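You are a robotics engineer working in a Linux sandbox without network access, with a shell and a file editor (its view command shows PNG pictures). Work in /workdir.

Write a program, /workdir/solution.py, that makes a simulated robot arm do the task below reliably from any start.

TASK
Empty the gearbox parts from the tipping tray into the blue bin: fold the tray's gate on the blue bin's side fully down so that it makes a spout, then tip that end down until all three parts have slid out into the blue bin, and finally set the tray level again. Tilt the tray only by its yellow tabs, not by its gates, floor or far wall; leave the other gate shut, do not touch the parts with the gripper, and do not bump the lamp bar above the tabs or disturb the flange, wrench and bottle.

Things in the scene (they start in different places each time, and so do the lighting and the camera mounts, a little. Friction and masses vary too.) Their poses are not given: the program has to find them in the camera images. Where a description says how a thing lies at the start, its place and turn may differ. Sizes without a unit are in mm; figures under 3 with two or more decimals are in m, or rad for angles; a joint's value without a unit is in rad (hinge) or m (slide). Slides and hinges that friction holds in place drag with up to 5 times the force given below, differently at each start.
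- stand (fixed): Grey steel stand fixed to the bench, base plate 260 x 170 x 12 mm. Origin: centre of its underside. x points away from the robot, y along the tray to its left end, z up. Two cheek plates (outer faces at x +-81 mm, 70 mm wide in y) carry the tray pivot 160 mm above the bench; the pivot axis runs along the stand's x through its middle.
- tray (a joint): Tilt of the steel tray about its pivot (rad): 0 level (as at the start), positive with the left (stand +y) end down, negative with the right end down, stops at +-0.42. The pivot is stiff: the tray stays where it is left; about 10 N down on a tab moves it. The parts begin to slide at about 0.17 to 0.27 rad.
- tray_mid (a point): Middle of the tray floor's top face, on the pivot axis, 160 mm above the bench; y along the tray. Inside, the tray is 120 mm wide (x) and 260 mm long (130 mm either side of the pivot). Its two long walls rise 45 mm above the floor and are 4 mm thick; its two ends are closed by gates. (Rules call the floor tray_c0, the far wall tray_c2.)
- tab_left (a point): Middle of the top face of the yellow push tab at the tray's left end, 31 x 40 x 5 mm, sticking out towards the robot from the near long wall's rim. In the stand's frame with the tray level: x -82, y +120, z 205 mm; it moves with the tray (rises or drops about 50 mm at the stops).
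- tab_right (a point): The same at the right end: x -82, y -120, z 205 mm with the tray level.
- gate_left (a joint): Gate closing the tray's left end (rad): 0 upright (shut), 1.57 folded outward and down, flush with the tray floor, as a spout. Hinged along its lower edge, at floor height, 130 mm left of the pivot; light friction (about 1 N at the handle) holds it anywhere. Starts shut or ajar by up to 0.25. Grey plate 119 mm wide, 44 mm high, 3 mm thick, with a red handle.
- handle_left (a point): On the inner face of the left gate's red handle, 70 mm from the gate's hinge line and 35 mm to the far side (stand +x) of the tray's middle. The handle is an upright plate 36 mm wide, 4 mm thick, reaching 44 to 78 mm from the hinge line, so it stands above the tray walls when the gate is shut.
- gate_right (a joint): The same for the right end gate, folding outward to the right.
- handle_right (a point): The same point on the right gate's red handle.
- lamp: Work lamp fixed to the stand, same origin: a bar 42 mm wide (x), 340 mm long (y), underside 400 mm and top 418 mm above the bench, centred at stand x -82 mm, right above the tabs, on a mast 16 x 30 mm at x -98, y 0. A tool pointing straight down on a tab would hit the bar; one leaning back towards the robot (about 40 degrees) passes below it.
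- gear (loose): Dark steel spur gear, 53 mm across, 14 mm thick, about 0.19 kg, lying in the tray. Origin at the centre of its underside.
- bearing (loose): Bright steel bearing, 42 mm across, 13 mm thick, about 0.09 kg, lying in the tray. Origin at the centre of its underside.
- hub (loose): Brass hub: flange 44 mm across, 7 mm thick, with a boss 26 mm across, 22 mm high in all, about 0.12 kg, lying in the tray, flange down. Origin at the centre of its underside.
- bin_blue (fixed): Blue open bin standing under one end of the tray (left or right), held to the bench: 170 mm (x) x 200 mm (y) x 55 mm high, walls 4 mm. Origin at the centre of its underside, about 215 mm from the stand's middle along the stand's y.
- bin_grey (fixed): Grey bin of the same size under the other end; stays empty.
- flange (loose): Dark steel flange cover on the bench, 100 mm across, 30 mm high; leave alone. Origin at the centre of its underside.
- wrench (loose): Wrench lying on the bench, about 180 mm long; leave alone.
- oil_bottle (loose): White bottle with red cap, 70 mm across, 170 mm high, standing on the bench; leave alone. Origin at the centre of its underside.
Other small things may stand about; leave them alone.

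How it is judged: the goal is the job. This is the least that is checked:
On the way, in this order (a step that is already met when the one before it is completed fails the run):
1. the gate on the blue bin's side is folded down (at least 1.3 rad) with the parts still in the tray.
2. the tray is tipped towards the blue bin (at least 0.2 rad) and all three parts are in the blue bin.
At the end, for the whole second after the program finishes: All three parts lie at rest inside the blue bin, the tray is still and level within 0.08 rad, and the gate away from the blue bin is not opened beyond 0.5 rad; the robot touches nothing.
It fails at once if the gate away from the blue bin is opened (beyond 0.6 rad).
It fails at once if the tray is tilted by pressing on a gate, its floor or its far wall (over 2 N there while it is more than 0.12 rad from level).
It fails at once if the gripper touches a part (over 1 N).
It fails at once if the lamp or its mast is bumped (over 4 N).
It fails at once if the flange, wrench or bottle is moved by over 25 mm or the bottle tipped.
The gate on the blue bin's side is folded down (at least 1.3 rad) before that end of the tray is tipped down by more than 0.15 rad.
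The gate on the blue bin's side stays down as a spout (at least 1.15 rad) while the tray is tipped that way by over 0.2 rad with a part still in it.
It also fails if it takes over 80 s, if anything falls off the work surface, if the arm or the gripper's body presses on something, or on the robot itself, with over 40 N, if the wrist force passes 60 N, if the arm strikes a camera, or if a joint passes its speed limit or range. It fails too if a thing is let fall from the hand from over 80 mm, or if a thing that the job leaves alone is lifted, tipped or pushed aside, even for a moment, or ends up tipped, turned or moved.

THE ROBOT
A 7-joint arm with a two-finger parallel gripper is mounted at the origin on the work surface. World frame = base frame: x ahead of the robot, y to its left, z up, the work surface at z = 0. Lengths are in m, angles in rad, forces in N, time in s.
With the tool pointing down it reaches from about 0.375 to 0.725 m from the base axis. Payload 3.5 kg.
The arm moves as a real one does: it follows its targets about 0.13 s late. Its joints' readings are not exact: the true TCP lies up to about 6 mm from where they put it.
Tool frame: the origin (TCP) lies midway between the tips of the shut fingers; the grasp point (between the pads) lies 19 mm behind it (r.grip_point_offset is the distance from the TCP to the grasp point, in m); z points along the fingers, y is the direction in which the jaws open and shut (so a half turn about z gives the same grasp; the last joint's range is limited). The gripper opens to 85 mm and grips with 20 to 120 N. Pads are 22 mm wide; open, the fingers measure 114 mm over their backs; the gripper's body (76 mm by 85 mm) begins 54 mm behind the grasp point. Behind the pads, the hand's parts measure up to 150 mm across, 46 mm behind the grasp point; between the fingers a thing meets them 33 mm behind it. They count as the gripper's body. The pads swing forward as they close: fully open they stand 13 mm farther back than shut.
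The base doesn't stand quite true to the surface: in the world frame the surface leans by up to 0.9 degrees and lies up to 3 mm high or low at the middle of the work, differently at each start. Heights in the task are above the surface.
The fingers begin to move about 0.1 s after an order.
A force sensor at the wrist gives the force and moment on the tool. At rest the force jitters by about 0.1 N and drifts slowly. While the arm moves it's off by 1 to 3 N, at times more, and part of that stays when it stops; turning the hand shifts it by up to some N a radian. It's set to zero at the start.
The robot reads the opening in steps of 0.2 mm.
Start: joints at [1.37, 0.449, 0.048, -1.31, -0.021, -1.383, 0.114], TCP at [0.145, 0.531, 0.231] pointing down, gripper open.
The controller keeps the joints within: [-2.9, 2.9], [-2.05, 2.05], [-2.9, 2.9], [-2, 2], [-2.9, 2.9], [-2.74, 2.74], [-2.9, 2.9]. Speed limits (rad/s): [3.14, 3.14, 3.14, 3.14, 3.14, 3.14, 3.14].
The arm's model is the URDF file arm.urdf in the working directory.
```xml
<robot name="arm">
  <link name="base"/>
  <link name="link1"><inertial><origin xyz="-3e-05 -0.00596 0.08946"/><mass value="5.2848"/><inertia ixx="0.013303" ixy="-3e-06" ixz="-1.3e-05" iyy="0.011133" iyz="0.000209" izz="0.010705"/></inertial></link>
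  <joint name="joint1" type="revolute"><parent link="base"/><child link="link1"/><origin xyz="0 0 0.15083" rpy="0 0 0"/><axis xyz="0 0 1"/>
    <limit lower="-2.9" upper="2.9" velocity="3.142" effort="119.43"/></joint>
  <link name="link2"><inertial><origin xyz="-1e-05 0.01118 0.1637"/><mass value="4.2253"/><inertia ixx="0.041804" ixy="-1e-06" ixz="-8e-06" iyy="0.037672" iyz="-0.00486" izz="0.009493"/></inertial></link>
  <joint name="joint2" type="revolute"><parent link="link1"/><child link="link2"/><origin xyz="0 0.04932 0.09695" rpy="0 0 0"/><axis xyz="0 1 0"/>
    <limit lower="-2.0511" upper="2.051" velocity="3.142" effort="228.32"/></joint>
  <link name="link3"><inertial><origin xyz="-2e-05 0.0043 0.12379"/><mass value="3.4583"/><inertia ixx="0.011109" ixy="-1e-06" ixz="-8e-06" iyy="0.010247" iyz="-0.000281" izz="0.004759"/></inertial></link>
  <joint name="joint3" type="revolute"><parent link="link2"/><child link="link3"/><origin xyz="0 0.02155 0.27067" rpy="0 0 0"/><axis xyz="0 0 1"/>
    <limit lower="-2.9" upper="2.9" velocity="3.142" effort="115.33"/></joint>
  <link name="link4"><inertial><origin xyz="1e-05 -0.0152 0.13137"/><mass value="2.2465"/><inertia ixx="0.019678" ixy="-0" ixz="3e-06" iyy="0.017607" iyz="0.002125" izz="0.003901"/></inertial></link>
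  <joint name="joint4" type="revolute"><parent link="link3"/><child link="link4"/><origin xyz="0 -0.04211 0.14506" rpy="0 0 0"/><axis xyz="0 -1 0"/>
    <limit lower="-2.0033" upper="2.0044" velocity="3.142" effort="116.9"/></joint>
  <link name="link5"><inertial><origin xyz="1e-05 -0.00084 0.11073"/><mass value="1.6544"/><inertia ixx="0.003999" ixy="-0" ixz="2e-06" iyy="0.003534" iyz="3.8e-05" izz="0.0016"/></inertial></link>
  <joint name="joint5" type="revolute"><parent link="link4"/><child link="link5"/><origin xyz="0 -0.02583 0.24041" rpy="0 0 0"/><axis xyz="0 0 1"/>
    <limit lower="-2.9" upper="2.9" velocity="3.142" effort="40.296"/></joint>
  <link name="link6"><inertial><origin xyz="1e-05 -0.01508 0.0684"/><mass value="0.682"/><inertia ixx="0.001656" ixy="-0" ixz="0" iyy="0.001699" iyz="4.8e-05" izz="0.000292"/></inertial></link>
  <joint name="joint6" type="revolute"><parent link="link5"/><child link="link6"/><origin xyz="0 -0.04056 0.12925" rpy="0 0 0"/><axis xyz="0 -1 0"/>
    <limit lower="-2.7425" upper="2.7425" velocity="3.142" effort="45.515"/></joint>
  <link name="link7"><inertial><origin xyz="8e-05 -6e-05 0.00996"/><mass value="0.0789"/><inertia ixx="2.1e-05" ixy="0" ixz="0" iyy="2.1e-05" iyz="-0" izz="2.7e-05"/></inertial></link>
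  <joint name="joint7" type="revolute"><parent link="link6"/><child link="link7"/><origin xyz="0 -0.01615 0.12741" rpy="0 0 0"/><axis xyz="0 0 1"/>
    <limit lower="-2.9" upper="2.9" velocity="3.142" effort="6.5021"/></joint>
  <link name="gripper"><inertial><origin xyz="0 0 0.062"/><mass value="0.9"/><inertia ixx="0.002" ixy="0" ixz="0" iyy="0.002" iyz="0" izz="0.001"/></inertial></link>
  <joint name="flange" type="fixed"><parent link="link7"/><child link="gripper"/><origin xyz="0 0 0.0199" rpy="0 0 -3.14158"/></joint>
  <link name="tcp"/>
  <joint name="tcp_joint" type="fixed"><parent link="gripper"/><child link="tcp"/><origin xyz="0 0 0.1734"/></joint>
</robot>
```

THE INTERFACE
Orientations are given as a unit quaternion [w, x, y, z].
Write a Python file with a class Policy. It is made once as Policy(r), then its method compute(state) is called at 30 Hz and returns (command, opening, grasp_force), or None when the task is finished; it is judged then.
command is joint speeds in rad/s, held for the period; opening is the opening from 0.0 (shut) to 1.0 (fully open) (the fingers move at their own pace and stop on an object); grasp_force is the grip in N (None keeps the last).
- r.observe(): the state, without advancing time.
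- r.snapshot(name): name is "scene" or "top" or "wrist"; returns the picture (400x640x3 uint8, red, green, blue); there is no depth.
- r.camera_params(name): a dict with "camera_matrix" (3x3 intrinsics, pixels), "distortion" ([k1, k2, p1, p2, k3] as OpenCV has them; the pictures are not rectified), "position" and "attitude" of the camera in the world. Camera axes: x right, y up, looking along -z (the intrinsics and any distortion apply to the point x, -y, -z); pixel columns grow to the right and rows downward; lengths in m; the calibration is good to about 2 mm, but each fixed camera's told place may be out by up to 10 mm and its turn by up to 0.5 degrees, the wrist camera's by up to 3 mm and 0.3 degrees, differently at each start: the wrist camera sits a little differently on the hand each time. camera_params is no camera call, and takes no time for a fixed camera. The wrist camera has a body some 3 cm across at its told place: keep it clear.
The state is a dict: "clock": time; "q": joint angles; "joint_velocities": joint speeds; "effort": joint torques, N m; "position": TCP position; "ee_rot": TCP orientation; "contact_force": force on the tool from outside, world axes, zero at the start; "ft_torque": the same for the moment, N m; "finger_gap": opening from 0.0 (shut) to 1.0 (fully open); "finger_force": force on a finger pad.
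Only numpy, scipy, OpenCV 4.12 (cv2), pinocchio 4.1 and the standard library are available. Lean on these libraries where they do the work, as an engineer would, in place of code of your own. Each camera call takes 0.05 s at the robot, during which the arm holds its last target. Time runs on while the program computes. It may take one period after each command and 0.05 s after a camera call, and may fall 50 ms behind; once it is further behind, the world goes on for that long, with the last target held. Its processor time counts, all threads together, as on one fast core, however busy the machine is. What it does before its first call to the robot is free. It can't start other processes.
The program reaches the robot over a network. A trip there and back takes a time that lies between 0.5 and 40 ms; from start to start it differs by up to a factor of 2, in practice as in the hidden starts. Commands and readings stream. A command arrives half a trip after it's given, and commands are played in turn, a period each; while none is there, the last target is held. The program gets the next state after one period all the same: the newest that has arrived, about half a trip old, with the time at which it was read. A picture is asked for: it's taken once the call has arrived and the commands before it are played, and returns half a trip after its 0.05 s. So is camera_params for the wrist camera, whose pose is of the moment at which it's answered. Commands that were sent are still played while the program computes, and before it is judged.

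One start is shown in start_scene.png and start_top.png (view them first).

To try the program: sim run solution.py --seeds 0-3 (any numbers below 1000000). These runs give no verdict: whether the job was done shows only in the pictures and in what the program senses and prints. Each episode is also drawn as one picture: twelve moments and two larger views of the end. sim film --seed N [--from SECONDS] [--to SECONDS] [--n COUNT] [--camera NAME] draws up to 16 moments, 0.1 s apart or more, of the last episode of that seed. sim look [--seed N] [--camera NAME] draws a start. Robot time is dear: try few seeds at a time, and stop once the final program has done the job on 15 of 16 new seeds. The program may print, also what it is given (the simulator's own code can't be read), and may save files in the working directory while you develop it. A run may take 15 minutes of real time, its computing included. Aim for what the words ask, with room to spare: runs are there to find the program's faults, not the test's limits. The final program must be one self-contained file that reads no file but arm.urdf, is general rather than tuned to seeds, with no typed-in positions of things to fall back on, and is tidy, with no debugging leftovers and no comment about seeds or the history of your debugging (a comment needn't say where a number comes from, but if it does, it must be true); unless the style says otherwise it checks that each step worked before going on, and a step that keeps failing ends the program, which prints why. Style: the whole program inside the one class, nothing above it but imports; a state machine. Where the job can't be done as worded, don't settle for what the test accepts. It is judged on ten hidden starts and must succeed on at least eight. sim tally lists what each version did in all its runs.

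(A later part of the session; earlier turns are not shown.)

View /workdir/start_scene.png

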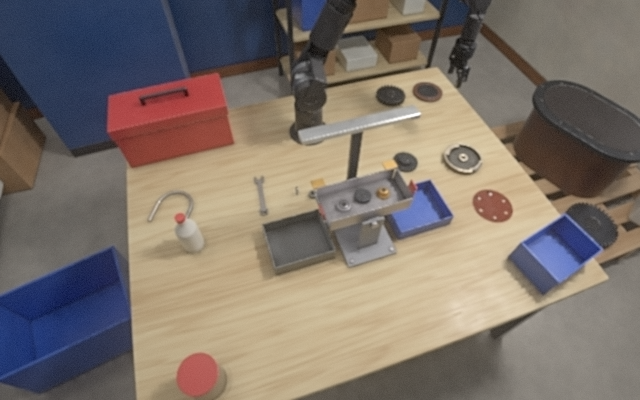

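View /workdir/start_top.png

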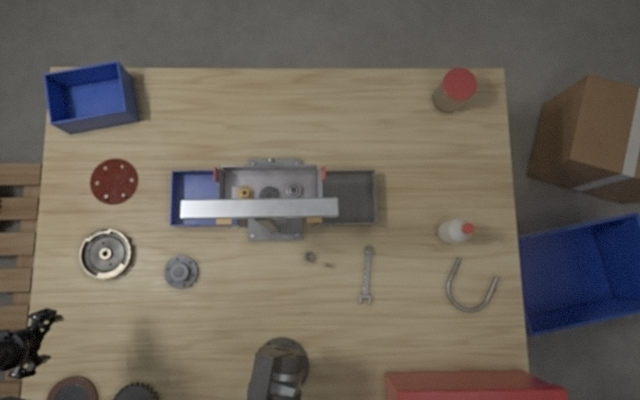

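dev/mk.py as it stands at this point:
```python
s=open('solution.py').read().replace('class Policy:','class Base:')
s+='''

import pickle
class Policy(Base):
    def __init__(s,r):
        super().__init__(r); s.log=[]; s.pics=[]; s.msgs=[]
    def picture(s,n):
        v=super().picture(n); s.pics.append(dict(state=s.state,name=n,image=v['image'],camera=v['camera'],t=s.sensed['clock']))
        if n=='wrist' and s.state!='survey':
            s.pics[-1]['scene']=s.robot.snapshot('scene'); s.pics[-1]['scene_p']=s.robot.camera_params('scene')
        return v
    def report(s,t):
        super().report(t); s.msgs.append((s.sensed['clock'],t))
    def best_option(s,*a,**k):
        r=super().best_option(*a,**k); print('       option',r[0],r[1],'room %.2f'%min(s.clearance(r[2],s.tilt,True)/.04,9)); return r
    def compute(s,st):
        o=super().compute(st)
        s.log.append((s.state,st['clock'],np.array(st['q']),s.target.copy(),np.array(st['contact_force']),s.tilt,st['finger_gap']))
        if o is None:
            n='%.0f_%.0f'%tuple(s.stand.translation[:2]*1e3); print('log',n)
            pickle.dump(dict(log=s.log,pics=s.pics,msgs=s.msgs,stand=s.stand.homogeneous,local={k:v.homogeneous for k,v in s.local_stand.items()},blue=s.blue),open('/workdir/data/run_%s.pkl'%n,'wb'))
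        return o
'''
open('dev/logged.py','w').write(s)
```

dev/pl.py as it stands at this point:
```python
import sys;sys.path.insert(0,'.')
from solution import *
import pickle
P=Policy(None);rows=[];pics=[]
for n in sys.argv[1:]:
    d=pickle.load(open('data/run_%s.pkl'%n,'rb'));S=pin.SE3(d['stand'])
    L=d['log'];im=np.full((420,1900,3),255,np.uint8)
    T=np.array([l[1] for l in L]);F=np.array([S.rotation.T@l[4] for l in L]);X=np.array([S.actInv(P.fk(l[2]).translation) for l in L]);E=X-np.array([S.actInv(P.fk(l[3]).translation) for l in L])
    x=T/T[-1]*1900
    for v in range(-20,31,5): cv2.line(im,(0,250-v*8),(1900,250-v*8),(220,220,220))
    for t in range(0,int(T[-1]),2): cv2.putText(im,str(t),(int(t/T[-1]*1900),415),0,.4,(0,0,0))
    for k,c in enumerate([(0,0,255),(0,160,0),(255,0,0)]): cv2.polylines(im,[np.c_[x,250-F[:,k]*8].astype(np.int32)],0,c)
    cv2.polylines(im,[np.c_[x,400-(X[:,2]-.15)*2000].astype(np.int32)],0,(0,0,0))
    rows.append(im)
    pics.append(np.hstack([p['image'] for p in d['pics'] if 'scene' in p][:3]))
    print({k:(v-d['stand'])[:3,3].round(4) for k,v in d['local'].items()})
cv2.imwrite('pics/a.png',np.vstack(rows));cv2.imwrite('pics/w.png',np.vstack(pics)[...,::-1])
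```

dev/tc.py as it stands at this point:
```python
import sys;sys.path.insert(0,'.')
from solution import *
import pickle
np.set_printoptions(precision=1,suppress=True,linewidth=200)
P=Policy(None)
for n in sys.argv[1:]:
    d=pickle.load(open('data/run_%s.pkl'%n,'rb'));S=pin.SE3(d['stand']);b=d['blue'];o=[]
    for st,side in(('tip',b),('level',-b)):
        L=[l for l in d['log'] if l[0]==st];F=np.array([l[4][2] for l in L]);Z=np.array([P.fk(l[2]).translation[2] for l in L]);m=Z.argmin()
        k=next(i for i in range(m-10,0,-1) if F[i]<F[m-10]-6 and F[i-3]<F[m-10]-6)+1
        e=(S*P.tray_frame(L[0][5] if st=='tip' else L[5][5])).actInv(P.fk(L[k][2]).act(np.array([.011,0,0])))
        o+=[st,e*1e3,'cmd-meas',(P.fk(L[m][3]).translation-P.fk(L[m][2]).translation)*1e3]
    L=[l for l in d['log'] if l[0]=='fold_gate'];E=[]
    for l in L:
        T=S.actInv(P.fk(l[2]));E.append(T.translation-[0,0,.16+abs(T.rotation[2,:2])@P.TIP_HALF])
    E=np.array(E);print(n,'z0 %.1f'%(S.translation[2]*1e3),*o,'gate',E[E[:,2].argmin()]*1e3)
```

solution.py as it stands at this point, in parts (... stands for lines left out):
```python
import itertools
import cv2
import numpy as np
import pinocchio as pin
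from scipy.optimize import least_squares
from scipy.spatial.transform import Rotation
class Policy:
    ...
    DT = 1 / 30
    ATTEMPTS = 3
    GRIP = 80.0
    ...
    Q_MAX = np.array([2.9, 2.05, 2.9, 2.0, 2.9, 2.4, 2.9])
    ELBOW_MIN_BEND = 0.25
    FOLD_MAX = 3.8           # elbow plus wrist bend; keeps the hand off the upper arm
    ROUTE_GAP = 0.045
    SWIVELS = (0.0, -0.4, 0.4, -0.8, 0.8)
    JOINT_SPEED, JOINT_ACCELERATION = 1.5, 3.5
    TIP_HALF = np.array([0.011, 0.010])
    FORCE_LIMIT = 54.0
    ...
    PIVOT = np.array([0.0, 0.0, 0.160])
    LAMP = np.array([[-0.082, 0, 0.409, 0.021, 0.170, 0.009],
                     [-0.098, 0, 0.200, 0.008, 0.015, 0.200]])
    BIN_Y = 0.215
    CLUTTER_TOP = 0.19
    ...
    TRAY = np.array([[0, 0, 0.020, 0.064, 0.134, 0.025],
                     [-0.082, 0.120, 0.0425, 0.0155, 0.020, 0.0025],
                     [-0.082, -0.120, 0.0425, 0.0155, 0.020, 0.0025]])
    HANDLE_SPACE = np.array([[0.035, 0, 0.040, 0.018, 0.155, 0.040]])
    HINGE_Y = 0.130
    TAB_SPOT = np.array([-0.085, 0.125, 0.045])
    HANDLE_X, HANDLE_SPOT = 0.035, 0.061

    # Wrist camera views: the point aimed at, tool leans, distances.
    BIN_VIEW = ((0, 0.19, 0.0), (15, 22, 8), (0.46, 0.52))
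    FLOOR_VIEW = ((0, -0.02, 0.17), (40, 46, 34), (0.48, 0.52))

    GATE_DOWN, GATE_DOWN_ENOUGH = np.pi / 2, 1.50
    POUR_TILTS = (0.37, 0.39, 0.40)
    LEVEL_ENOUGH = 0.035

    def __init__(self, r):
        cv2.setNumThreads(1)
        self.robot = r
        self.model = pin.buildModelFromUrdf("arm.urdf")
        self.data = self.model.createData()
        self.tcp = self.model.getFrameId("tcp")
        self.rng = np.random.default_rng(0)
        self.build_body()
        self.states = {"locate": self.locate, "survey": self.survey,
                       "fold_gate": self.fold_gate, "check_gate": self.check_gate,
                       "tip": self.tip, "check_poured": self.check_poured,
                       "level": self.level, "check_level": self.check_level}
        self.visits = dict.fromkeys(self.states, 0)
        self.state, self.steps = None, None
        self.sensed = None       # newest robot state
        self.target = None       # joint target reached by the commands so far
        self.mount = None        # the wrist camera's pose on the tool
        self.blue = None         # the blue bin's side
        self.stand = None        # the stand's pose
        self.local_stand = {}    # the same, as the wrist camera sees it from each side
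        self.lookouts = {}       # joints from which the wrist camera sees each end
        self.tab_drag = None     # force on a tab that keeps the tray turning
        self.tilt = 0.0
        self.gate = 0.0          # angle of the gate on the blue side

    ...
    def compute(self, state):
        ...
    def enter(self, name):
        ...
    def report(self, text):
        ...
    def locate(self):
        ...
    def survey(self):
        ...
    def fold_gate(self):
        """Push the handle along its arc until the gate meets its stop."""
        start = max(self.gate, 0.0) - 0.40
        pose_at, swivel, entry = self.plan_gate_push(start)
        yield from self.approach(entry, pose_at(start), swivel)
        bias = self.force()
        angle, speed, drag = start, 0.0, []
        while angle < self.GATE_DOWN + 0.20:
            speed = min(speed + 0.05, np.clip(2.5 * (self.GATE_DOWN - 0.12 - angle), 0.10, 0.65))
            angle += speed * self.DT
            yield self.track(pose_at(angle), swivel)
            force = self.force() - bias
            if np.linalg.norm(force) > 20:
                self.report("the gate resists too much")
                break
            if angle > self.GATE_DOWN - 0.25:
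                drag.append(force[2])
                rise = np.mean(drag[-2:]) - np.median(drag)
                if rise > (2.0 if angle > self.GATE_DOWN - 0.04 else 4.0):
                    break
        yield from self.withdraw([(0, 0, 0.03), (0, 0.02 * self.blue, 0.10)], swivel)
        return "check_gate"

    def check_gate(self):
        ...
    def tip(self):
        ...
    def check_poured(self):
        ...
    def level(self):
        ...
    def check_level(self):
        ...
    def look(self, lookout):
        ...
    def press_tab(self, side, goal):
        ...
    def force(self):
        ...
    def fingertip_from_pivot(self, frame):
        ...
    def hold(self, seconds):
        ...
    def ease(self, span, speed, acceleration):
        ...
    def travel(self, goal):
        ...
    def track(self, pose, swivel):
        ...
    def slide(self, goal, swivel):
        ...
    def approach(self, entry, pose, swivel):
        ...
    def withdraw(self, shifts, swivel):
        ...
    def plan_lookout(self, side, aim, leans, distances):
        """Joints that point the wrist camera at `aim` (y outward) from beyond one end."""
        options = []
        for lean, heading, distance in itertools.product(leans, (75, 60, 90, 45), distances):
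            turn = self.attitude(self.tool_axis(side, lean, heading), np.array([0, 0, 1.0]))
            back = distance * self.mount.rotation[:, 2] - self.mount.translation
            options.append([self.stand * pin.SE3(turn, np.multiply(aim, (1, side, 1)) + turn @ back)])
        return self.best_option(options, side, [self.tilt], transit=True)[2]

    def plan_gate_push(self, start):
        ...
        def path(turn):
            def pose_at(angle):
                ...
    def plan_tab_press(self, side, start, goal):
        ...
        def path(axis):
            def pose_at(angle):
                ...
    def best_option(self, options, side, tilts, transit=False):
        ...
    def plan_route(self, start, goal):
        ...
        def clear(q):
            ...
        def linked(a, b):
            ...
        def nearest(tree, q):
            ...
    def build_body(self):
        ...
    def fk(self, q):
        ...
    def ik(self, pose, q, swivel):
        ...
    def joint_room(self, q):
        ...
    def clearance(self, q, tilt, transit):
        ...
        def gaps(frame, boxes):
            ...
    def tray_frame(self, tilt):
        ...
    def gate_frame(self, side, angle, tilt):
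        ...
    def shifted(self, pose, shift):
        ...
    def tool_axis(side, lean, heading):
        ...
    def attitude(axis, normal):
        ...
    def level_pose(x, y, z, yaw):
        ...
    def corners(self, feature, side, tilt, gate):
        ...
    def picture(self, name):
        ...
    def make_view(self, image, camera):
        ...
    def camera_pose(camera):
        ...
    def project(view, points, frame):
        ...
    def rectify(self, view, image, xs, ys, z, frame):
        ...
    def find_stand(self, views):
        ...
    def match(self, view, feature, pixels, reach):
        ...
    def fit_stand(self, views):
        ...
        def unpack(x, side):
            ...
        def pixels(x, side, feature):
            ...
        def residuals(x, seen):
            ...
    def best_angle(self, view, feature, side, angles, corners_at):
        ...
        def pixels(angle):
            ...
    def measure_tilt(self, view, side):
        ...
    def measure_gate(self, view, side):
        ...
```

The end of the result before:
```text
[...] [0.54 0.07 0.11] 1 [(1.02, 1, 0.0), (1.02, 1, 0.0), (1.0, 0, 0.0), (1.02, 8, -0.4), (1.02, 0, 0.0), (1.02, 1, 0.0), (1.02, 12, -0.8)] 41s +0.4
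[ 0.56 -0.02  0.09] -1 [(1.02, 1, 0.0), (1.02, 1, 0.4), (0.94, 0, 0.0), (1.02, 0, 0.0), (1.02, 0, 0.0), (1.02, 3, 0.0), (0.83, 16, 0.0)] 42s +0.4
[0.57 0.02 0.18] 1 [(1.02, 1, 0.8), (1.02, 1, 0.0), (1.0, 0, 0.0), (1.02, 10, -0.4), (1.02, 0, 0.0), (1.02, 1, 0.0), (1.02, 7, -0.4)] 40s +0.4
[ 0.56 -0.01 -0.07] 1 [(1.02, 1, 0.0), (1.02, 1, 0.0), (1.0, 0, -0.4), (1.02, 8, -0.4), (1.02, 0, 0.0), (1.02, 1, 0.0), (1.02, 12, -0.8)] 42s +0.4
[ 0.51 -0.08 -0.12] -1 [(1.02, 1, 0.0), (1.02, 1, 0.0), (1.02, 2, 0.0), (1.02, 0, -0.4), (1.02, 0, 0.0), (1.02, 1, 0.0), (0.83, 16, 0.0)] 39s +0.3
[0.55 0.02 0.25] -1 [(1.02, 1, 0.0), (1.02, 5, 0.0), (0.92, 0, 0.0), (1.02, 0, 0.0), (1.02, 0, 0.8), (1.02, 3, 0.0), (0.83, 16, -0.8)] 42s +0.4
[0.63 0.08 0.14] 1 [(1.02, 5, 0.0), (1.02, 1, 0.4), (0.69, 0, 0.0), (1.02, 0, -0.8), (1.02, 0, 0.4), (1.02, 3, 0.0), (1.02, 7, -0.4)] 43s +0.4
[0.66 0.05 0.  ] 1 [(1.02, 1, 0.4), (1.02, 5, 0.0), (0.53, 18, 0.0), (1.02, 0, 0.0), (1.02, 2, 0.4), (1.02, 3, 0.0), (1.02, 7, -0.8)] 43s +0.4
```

```bash
cd /workdir; sed -i 's/(75, 60, 90, 45), distances/(75, 60, 90, 45, 30), distances/; s/(15, 22, 8), (0.46, 0.52)/(15, 22, 30), (0.46, 0.52)/' solution.py; python3 dev/t2.py 200 | grep -c "'no"; python3 dev/mk.py; sim run dev/logged.py --seeds 4-7
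```

```text
1
seed 4: ran (47.93 s, 0.76 s of it while the program computed)
  peaks (forces smoothed over 0.04 s; joint_speed as a share of its limit): {'wrist_N': 12.18, 'joint_speed': 0.47}
  printed:
      0.0 s  the blue bin is on the right
           option 1 0.0 room 1.45
           option 1 0.0 room 1.39
      7.4 s  stand at [ 0.52  -0.067  0.001], gate 0.25
           option 2 0.0 room 0.93
     17.8 s  gate 1.62, tilt -0.002
           option 0 -0.8 room 1.13
     25.8 s  pressed the tab with up to 12 N
     29.5 s  tilt -0.376 gate 1.58
           option 0 0.0 room 2.06
           option 1 0.0 room 1.81
           option 14 -0.8 room 1.12
     43.5 s  pressed the tab with up to 13 N
     46.4 s  tilt -0.015
    log 520_-67
seed 5: ran (51.43 s, 0.92 s of it while the program computed)
  peaks (forces smoothed over 0.04 s; joint_speed as a share of its limit): {'wrist_N': 10.74, 'joint_speed': 0.49}
  printed:
      0.0 s  the blue bin is on the left
           option 1 0.0 room 1.39
           option 5 0.0 room 1.70
     10.7 s  stand at [ 0.592  0.031 -0.   ], gate 0.06
           option 0 0.0 room 0.88
     22.2 s  gate 1.66, tilt 0.008
           option 0 0.0 room 1.19
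     30.2 s  pressed the tab with up to 11 N
     33.2 s  tilt 0.379 gate 1.56
           option 2 0.0 room 2.03
           option 3 0.0 room 1.44
           option 14 0.0 room 1.13
     47.1 s  pressed the tab with up to 11 N
     50.0 s  tilt -0.003
    log 592_31
seed 6: ran (54.13 s, 0.91 s of it while the program computed)
  peaks (forces smoothed over 0.04 s; joint_speed as a share of its limit): {'wrist_N': 11.87, 'joint_speed': 0.52}
  printed:
      0.0 s  the blue bin is on the left
           option 5 0.0 room 1.62
           option 1 0.8 room 1.45
      9.9 s  stand at [ 0.643 -0.038  0.003], gate 0.06
           option 18 0.0 room 0.49
     22.8 s  gate 1.67, tilt -0.005
           option 0 -0.4 room 1.15
     31.1 s  pressed the tab with up to 11 N
     34.4 s  tilt 0.362 gate 1.57
           option 2 0.0 room 2.13
           option 3 0.0 room 1.44
           option 7 -0.4 room 1.15
     48.9 s  pressed the tab with up to 13 N
     52.6 s  tilt 0.015
    log 643_-38
seed 7: ran (49.34 s, 0.68 s of it while the program computed)
  peaks (forces smoothed over 0.04 s; joint_speed as a share of its limit): {'wrist_N': 10.76, 'joint_speed': 0.5}
  printed:
      0.0 s  the blue bin is on the right
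           option 11 0.0 room 1.40
           option 1 0.0 room 1.39
      8.0 s  stand at [0.612 0.083 0.005], gate 0.22
           option 1 0.0 room 0.93
     19.4 s  gate 1.58, tilt -0.001
           option 8 -0.4 room 1.35
     28.0 s  pressed the tab with up to 11 N
     31.3 s  tilt -0.363 gate 1.48
           option 0 0.0 room 2.17
           option 1 0.0 room 1.81
           option 7 -0.4 room 1.14
     44.9 s  pressed the tab with up to 10 N
     47.9 s  tilt -0.018
    log 612_83
seed 4 drawn, picture: /workdir/pics/film_16_4.png
seed 5 drawn, picture: /workdir/pics/film_16_5.png
seed 6 drawn, picture: /workdir/pics/film_16_6.png
seed 7 drawn, picture: /workdir/pics/film_16_7.png
4 run
```

```bash
cd /workdir; python3 dev/pl.py 520_-67 592_31 643_-38 612_83; python3 dev/tc.py 520_-67 592_31 643_-38 612_83; cat > dev/bv.py <<'E'
import pickle,sys,cv2,numpy as np
rows=[]
for n in sys.argv[1:]:
    d=pickle.load(open('data/run_%s.pkl'%n,'rb'));rows.append(np.hstack([p['image'] for p in d['pics'] if p['state']=='check_poured'][:3]))
cv2.imwrite('pics/w.png',np.vstack(rows)[...,::-1])
E
python3 dev/bv.py 520_-67 592_31 643_-38 612_83; sim film --seed 6 --from 12 --to 20 --n 12
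```

View /workdir/pics/a.png

View /workdir/pics/w.png

```text
{1: array([-0.0002, -0.0037, -0.0012]), -1: array([0.0006, 0.0036, 0.0016])}
{-1: array([-0.0002,  0.0009,  0.0006]), 1: array([ 0.0002, -0.0006, -0.0008])}
{-1: array([0.0002, 0.0013, 0.0008]), 1: array([-0.0003, -0.0012,  0.0011])}
{1: array([-0.0004, -0.0023,  0.0013]), -1: array([0.0007, 0.002 , 0.0015])}
520_-67 z0 0.6 tip [ -86.6 -123.1   48.1] cmd-meas [0.8 2.5 9.4] level [-83.4 120.3  47.2] cmd-meas [-1.2  2.4  0.9] gate [  33.8 -190.8    2.9]
592_31 z0 -0.4 tip [-83.8 123.1  47.1] cmd-meas [-2.   0.8 -1.1] level [ -86.7 -125.1   45.3] cmd-meas [ 0.7 -0.4  0. ] gate [ 35.6 188.6   4.7]
643_-38 z0 3.4 tip [-83.6 123.6  41.2] cmd-meas [-3.2  0.6  0.1] level [ -85.5 -126.5   45.5] cmd-meas [-1.7  2.4 -1.1] gate [ 36.9 188.2  -2.6]
612_83 z0 5.0 tip [ -84.3 -124.6   43.3] cmd-meas [-1.8  2.1  9.1] level [-84.6 124.9  47.2] cmd-meas [-1.7 -0.8 -2.1] gate [  35.7 -189.7   -1.1]
picture: /workdir/pics/part_0_6.png
```

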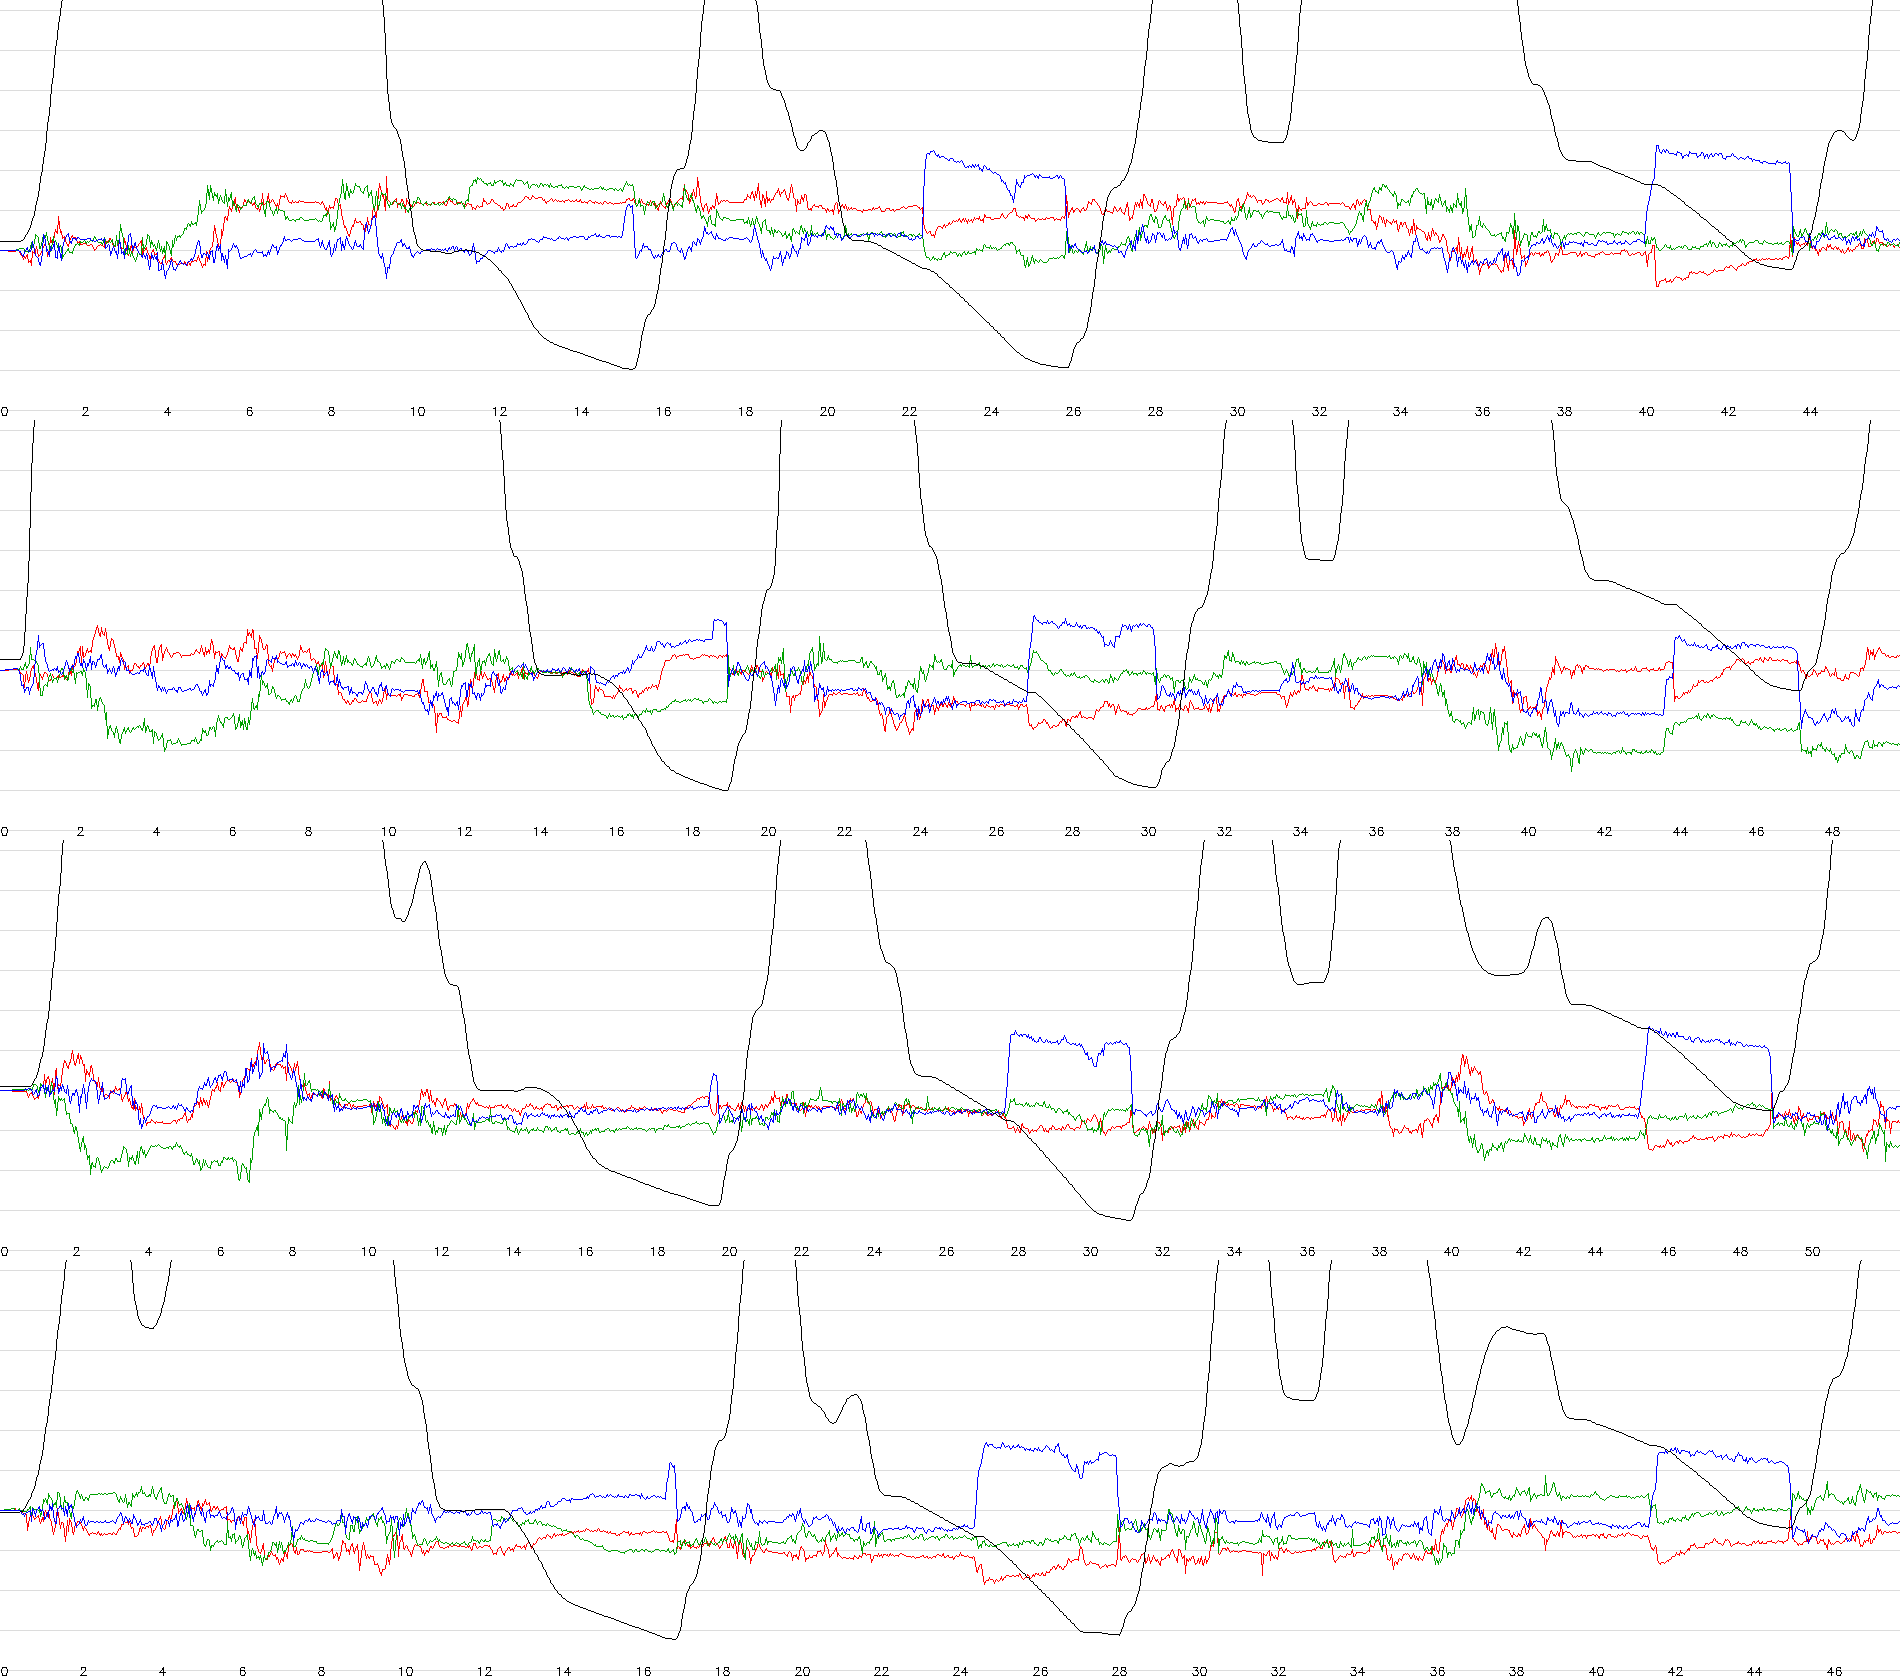

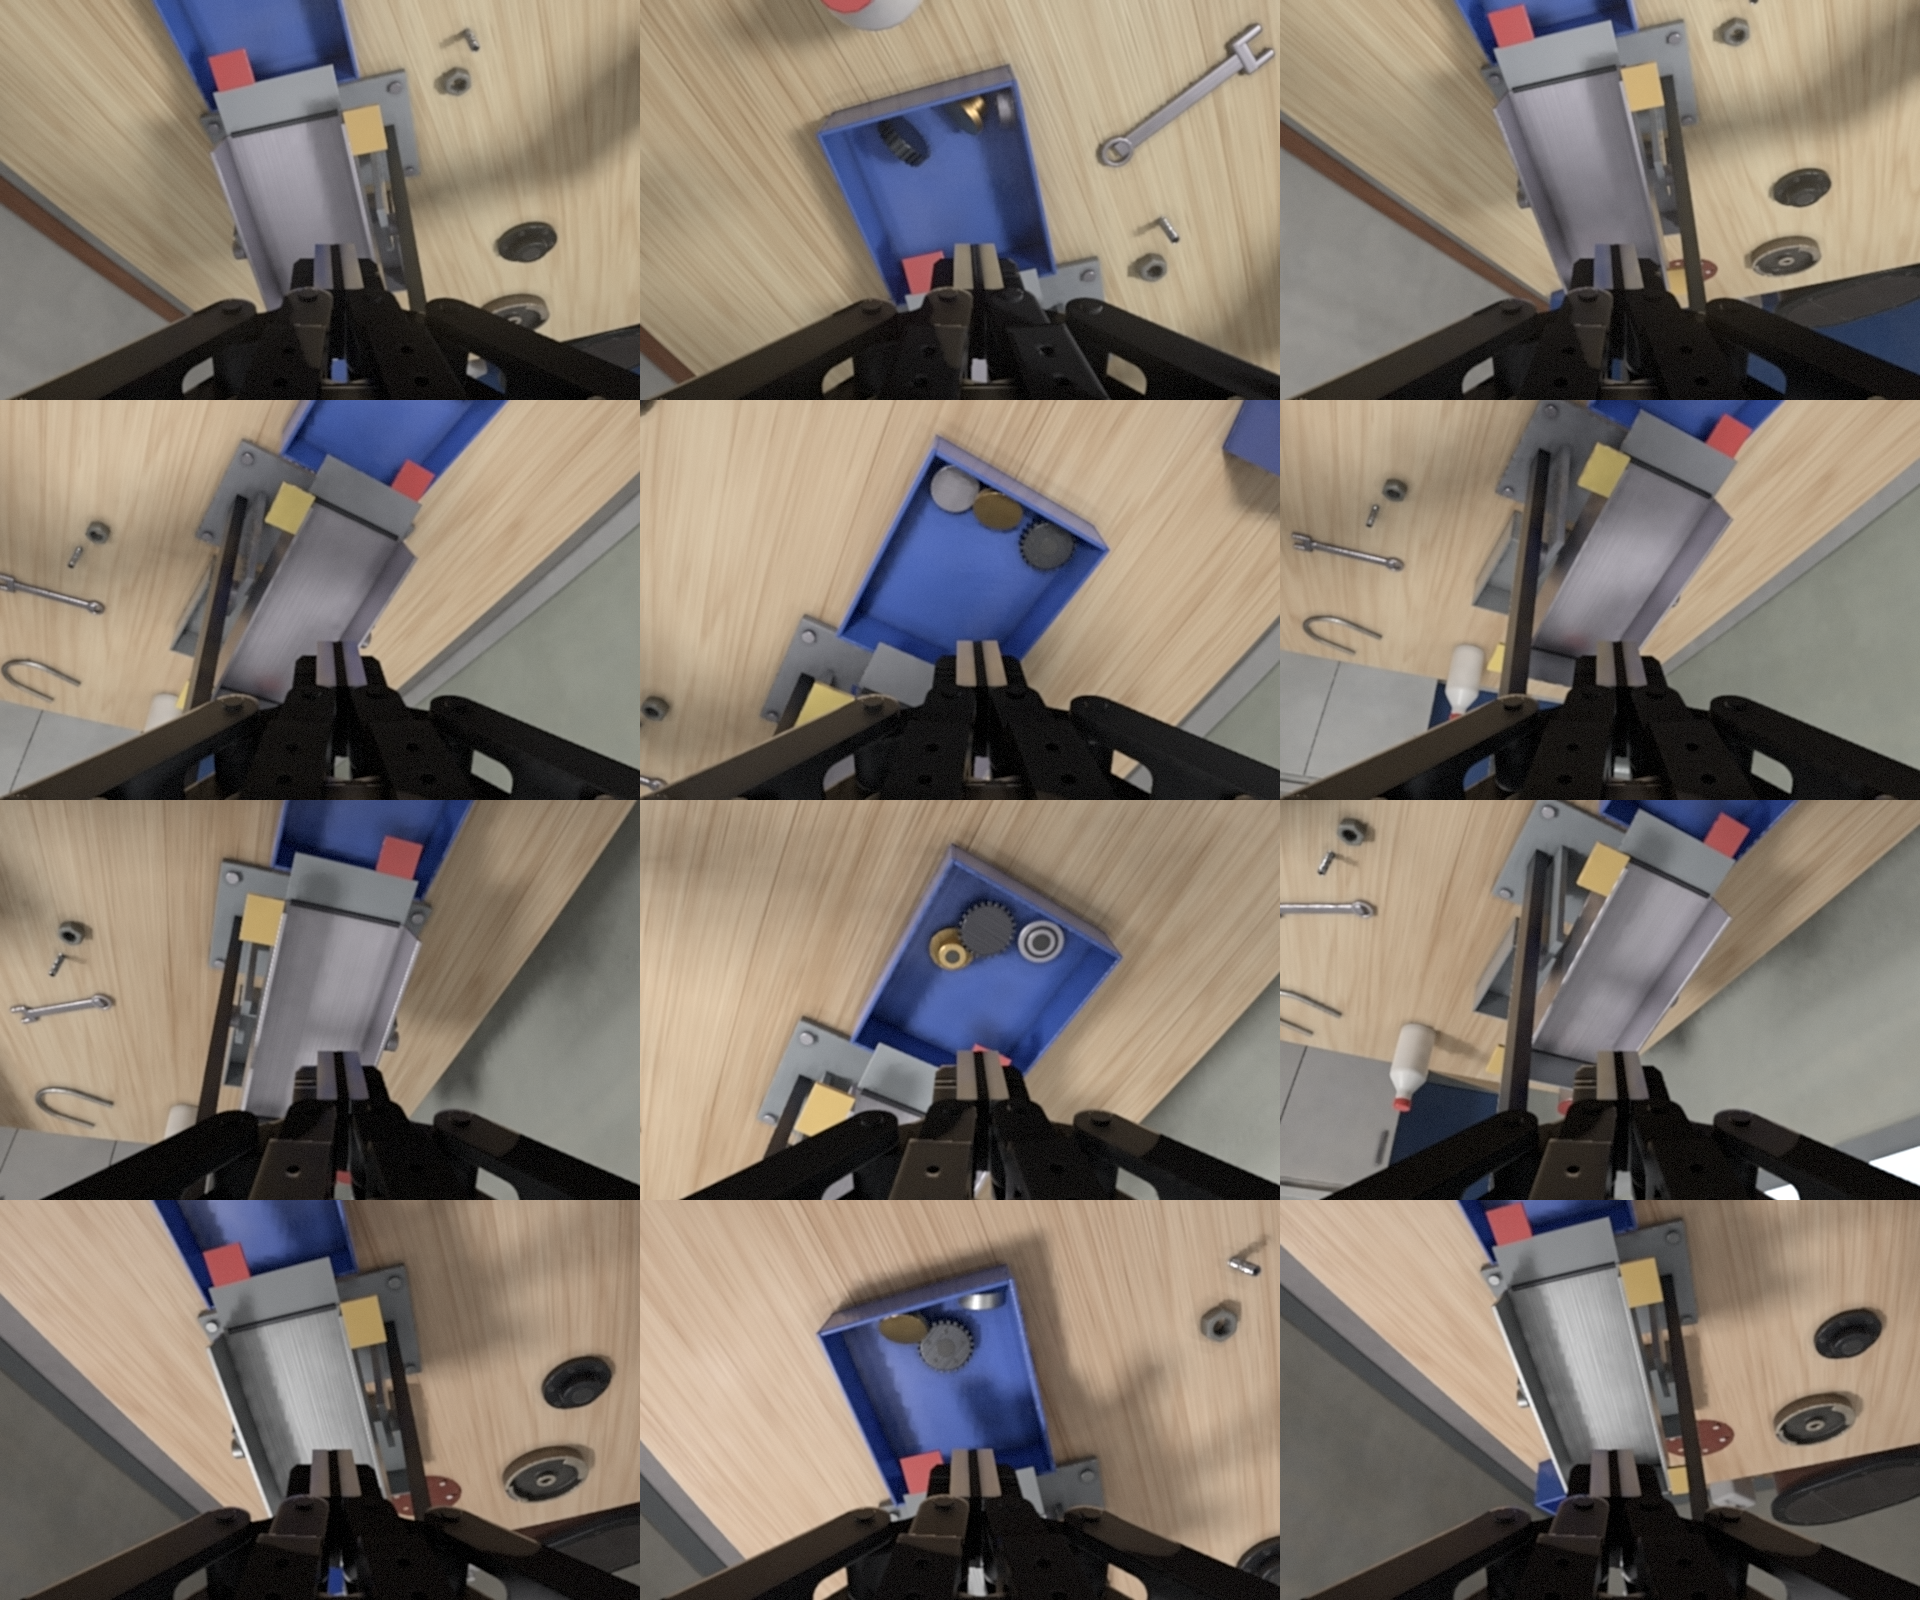

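```bash
cd /workdir; python3 - <<'E'
s=open('solution.py').read()
s+='''
    def part_edges(self, view):
        """Area of sharp edges across the tray's floor and spout; bare, they have next to none."""
        cell, frame = 0.001, self.local_stand[self.blue] * self.tray_frame(self.tilt)
        xs, ys = np.arange(-0.035, 0.050, cell), np.arange(-0.110, 0.166, cell)
        floor = self.rectify(view, np.log(view["image"].mean(2, np.float32) + 8), xs, self.blue * ys, 0, frame)
        slope = abs(cv2.Sobel(cv2.GaussianBlur(floor, (0, 0), 1.2), cv2.CV_32F, 1, 0, scale=1 / 8))
        off_hinge = abs(ys - self.HINGE_Y) > 0.014
        edges = (slope > 0.05) & self.unobstructed(view, xs, self.blue * ys, 0, frame) & off_hinge
        self.dbg = floor, edges, slope, self.unobstructed(view, xs, self.blue * ys, 0, frame) & off_hinge
        return edges.sum() * cell ** 2

    def unobstructed(self, view, xs, ys, z, frame):
        """Which cells of a grid the wrist camera sees, above the fingers in its picture."""
        free = np.zeros(view["image"].shape[:2], np.uint8)
        free[8:self.FINGER_ROW, 8:-8] = 1
        return self.rectify(view, free, xs, ys, z, frame) > 0

    def count_in_bin(self, view):
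        """How many brass and steel parts can be made out against the bin's blue."""
        cell, frame = 0.001, self.local_stand[self.blue]
        xs, ys = np.arange(-0.11, 0.11, cell), self.blue * (self.BIN_Y + np.arange(-0.13, 0.14, cell))
        blueness, brassiness = (self.rectify(view, view[name], xs, ys, 0.02, frame) for name in ("bin", "tab"))
        blue = cv2.morphologyEx((blueness > 0.45).astype(np.uint8), cv2.MORPH_OPEN, np.ones((2, 2)))
        if not blue.any():
            return 0
        inside = cv2.fillConvexPoly(np.zeros_like(blue), cv2.convexHull(cv2.findNonZero(blue)), 1)
        inside = (cv2.erode(inside, np.ones((9, 9))) > 0) & self.unobstructed(view, xs, ys, 0.02, frame)
        brass = inside & (brassiness > 0.3)
        steel = inside & (abs(blueness) < 0.35) & ~cv2.dilate(brass.astype(np.uint8), np.ones((7, 7))).astype(bool)
        steel = cv2.morphologyEx(steel.astype(np.uint8), cv2.MORPH_OPEN, np.ones((7, 7)))
        blobs = cv2.findContours(steel, cv2.RETR_EXTERNAL, cv2.CHAIN_APPROX_SIMPLE)[0]
        spans = [2 * cv2.minEnclosingCircle(blob)[1] * cell for blob in blobs]
        self.dbg = self.rectify(view, view["image"], xs, ys, 0.02, frame), inside, brass, steel, spans
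        return int(brass.sum() > 100) + sum((span > 0.015) + (span > 0.065) for span in spans)
'''
s=s.replace('''    BIN_VIEW =''','''    FINGER_ROW = 230         # the shut fingers show below this row of the picture
    BIN_VIEW =''')
open('solution.py','w').write(s)
E
cat > dev/fl.py <<'E'
import sys;sys.path.insert(0,'.')
from solution import *
import pickle,re
P=Policy(None);rows=[];bins=[]
for n in sys.argv[1:]:
    d=pickle.load(open('data/run_%s.pkl'%n,'rb'));P.stand=pin.SE3(d['stand']);P.local_stand={k:pin.SE3(v) for k,v in d['local'].items()};b=P.blue=d['blue'];row=[]
    W=[P.make_view(p['image'],p['camera']) for p in d['pics'] if p['state'] in('check_gate','check_poured') and p['name']=='wrist']
    o=[]
    for i in(0,1,3):
        if i<2:P.tilt=P.measure_tilt(W[i],b)
        a=P.part_edges(W[i]);f,e,s,m=P.dbg;o.append((round(a*1e6),round(float(s[m].max()),3)))
        im=cv2.cvtColor(np.exp(f).clip(0,255).astype(np.uint8),cv2.COLOR_GRAY2RGB);im[e]=(255,0,0);im[~m]//=2;row.append(im)
    c=P.count_in_bin(W[2]);im,ins,br,st,sp=P.dbg;im2=im.copy();im2[~ins]//=3;im2[br]=(255,255,0);im2[st>0]=(0,255,0)
    print(n,o,c,np.round(sp,3));rows.append(np.hstack([np.vstack(row)[:255],np.pad(np.hstack([im,im2]),((0,255-len(im)),(0,0),(0,0)))]))
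if len(rows)%2: rows.append(rows[0]*0)
cv2.imwrite('pics/w.png',np.hstack([np.vstack(rows[::2]),np.vstack(rows[1::2])])[...,::-1])
E
python3 dev/fl.py 520_-67 592_31 643_-38 612_83
```

View /workdir/pics/w.png

View /workdir/pics/part_0_6.png

```text
520_-67 [(749, 0.185), (0, 0.029), (0, 0.037)] 3 [0.048 0.039 0.039]
592_31 [(1303, 0.171), (0, 0.013), (0, 0.018)] 3 [0.05  0.045]
643_-38 [(999, 0.247), (0, 0.024), (0, 0.013)] 3 [0.044 0.011 0.053]
612_83 [(1154, 0.157), (0, 0.047), (4, 0.057)] 3 [0.053 0.033]
```

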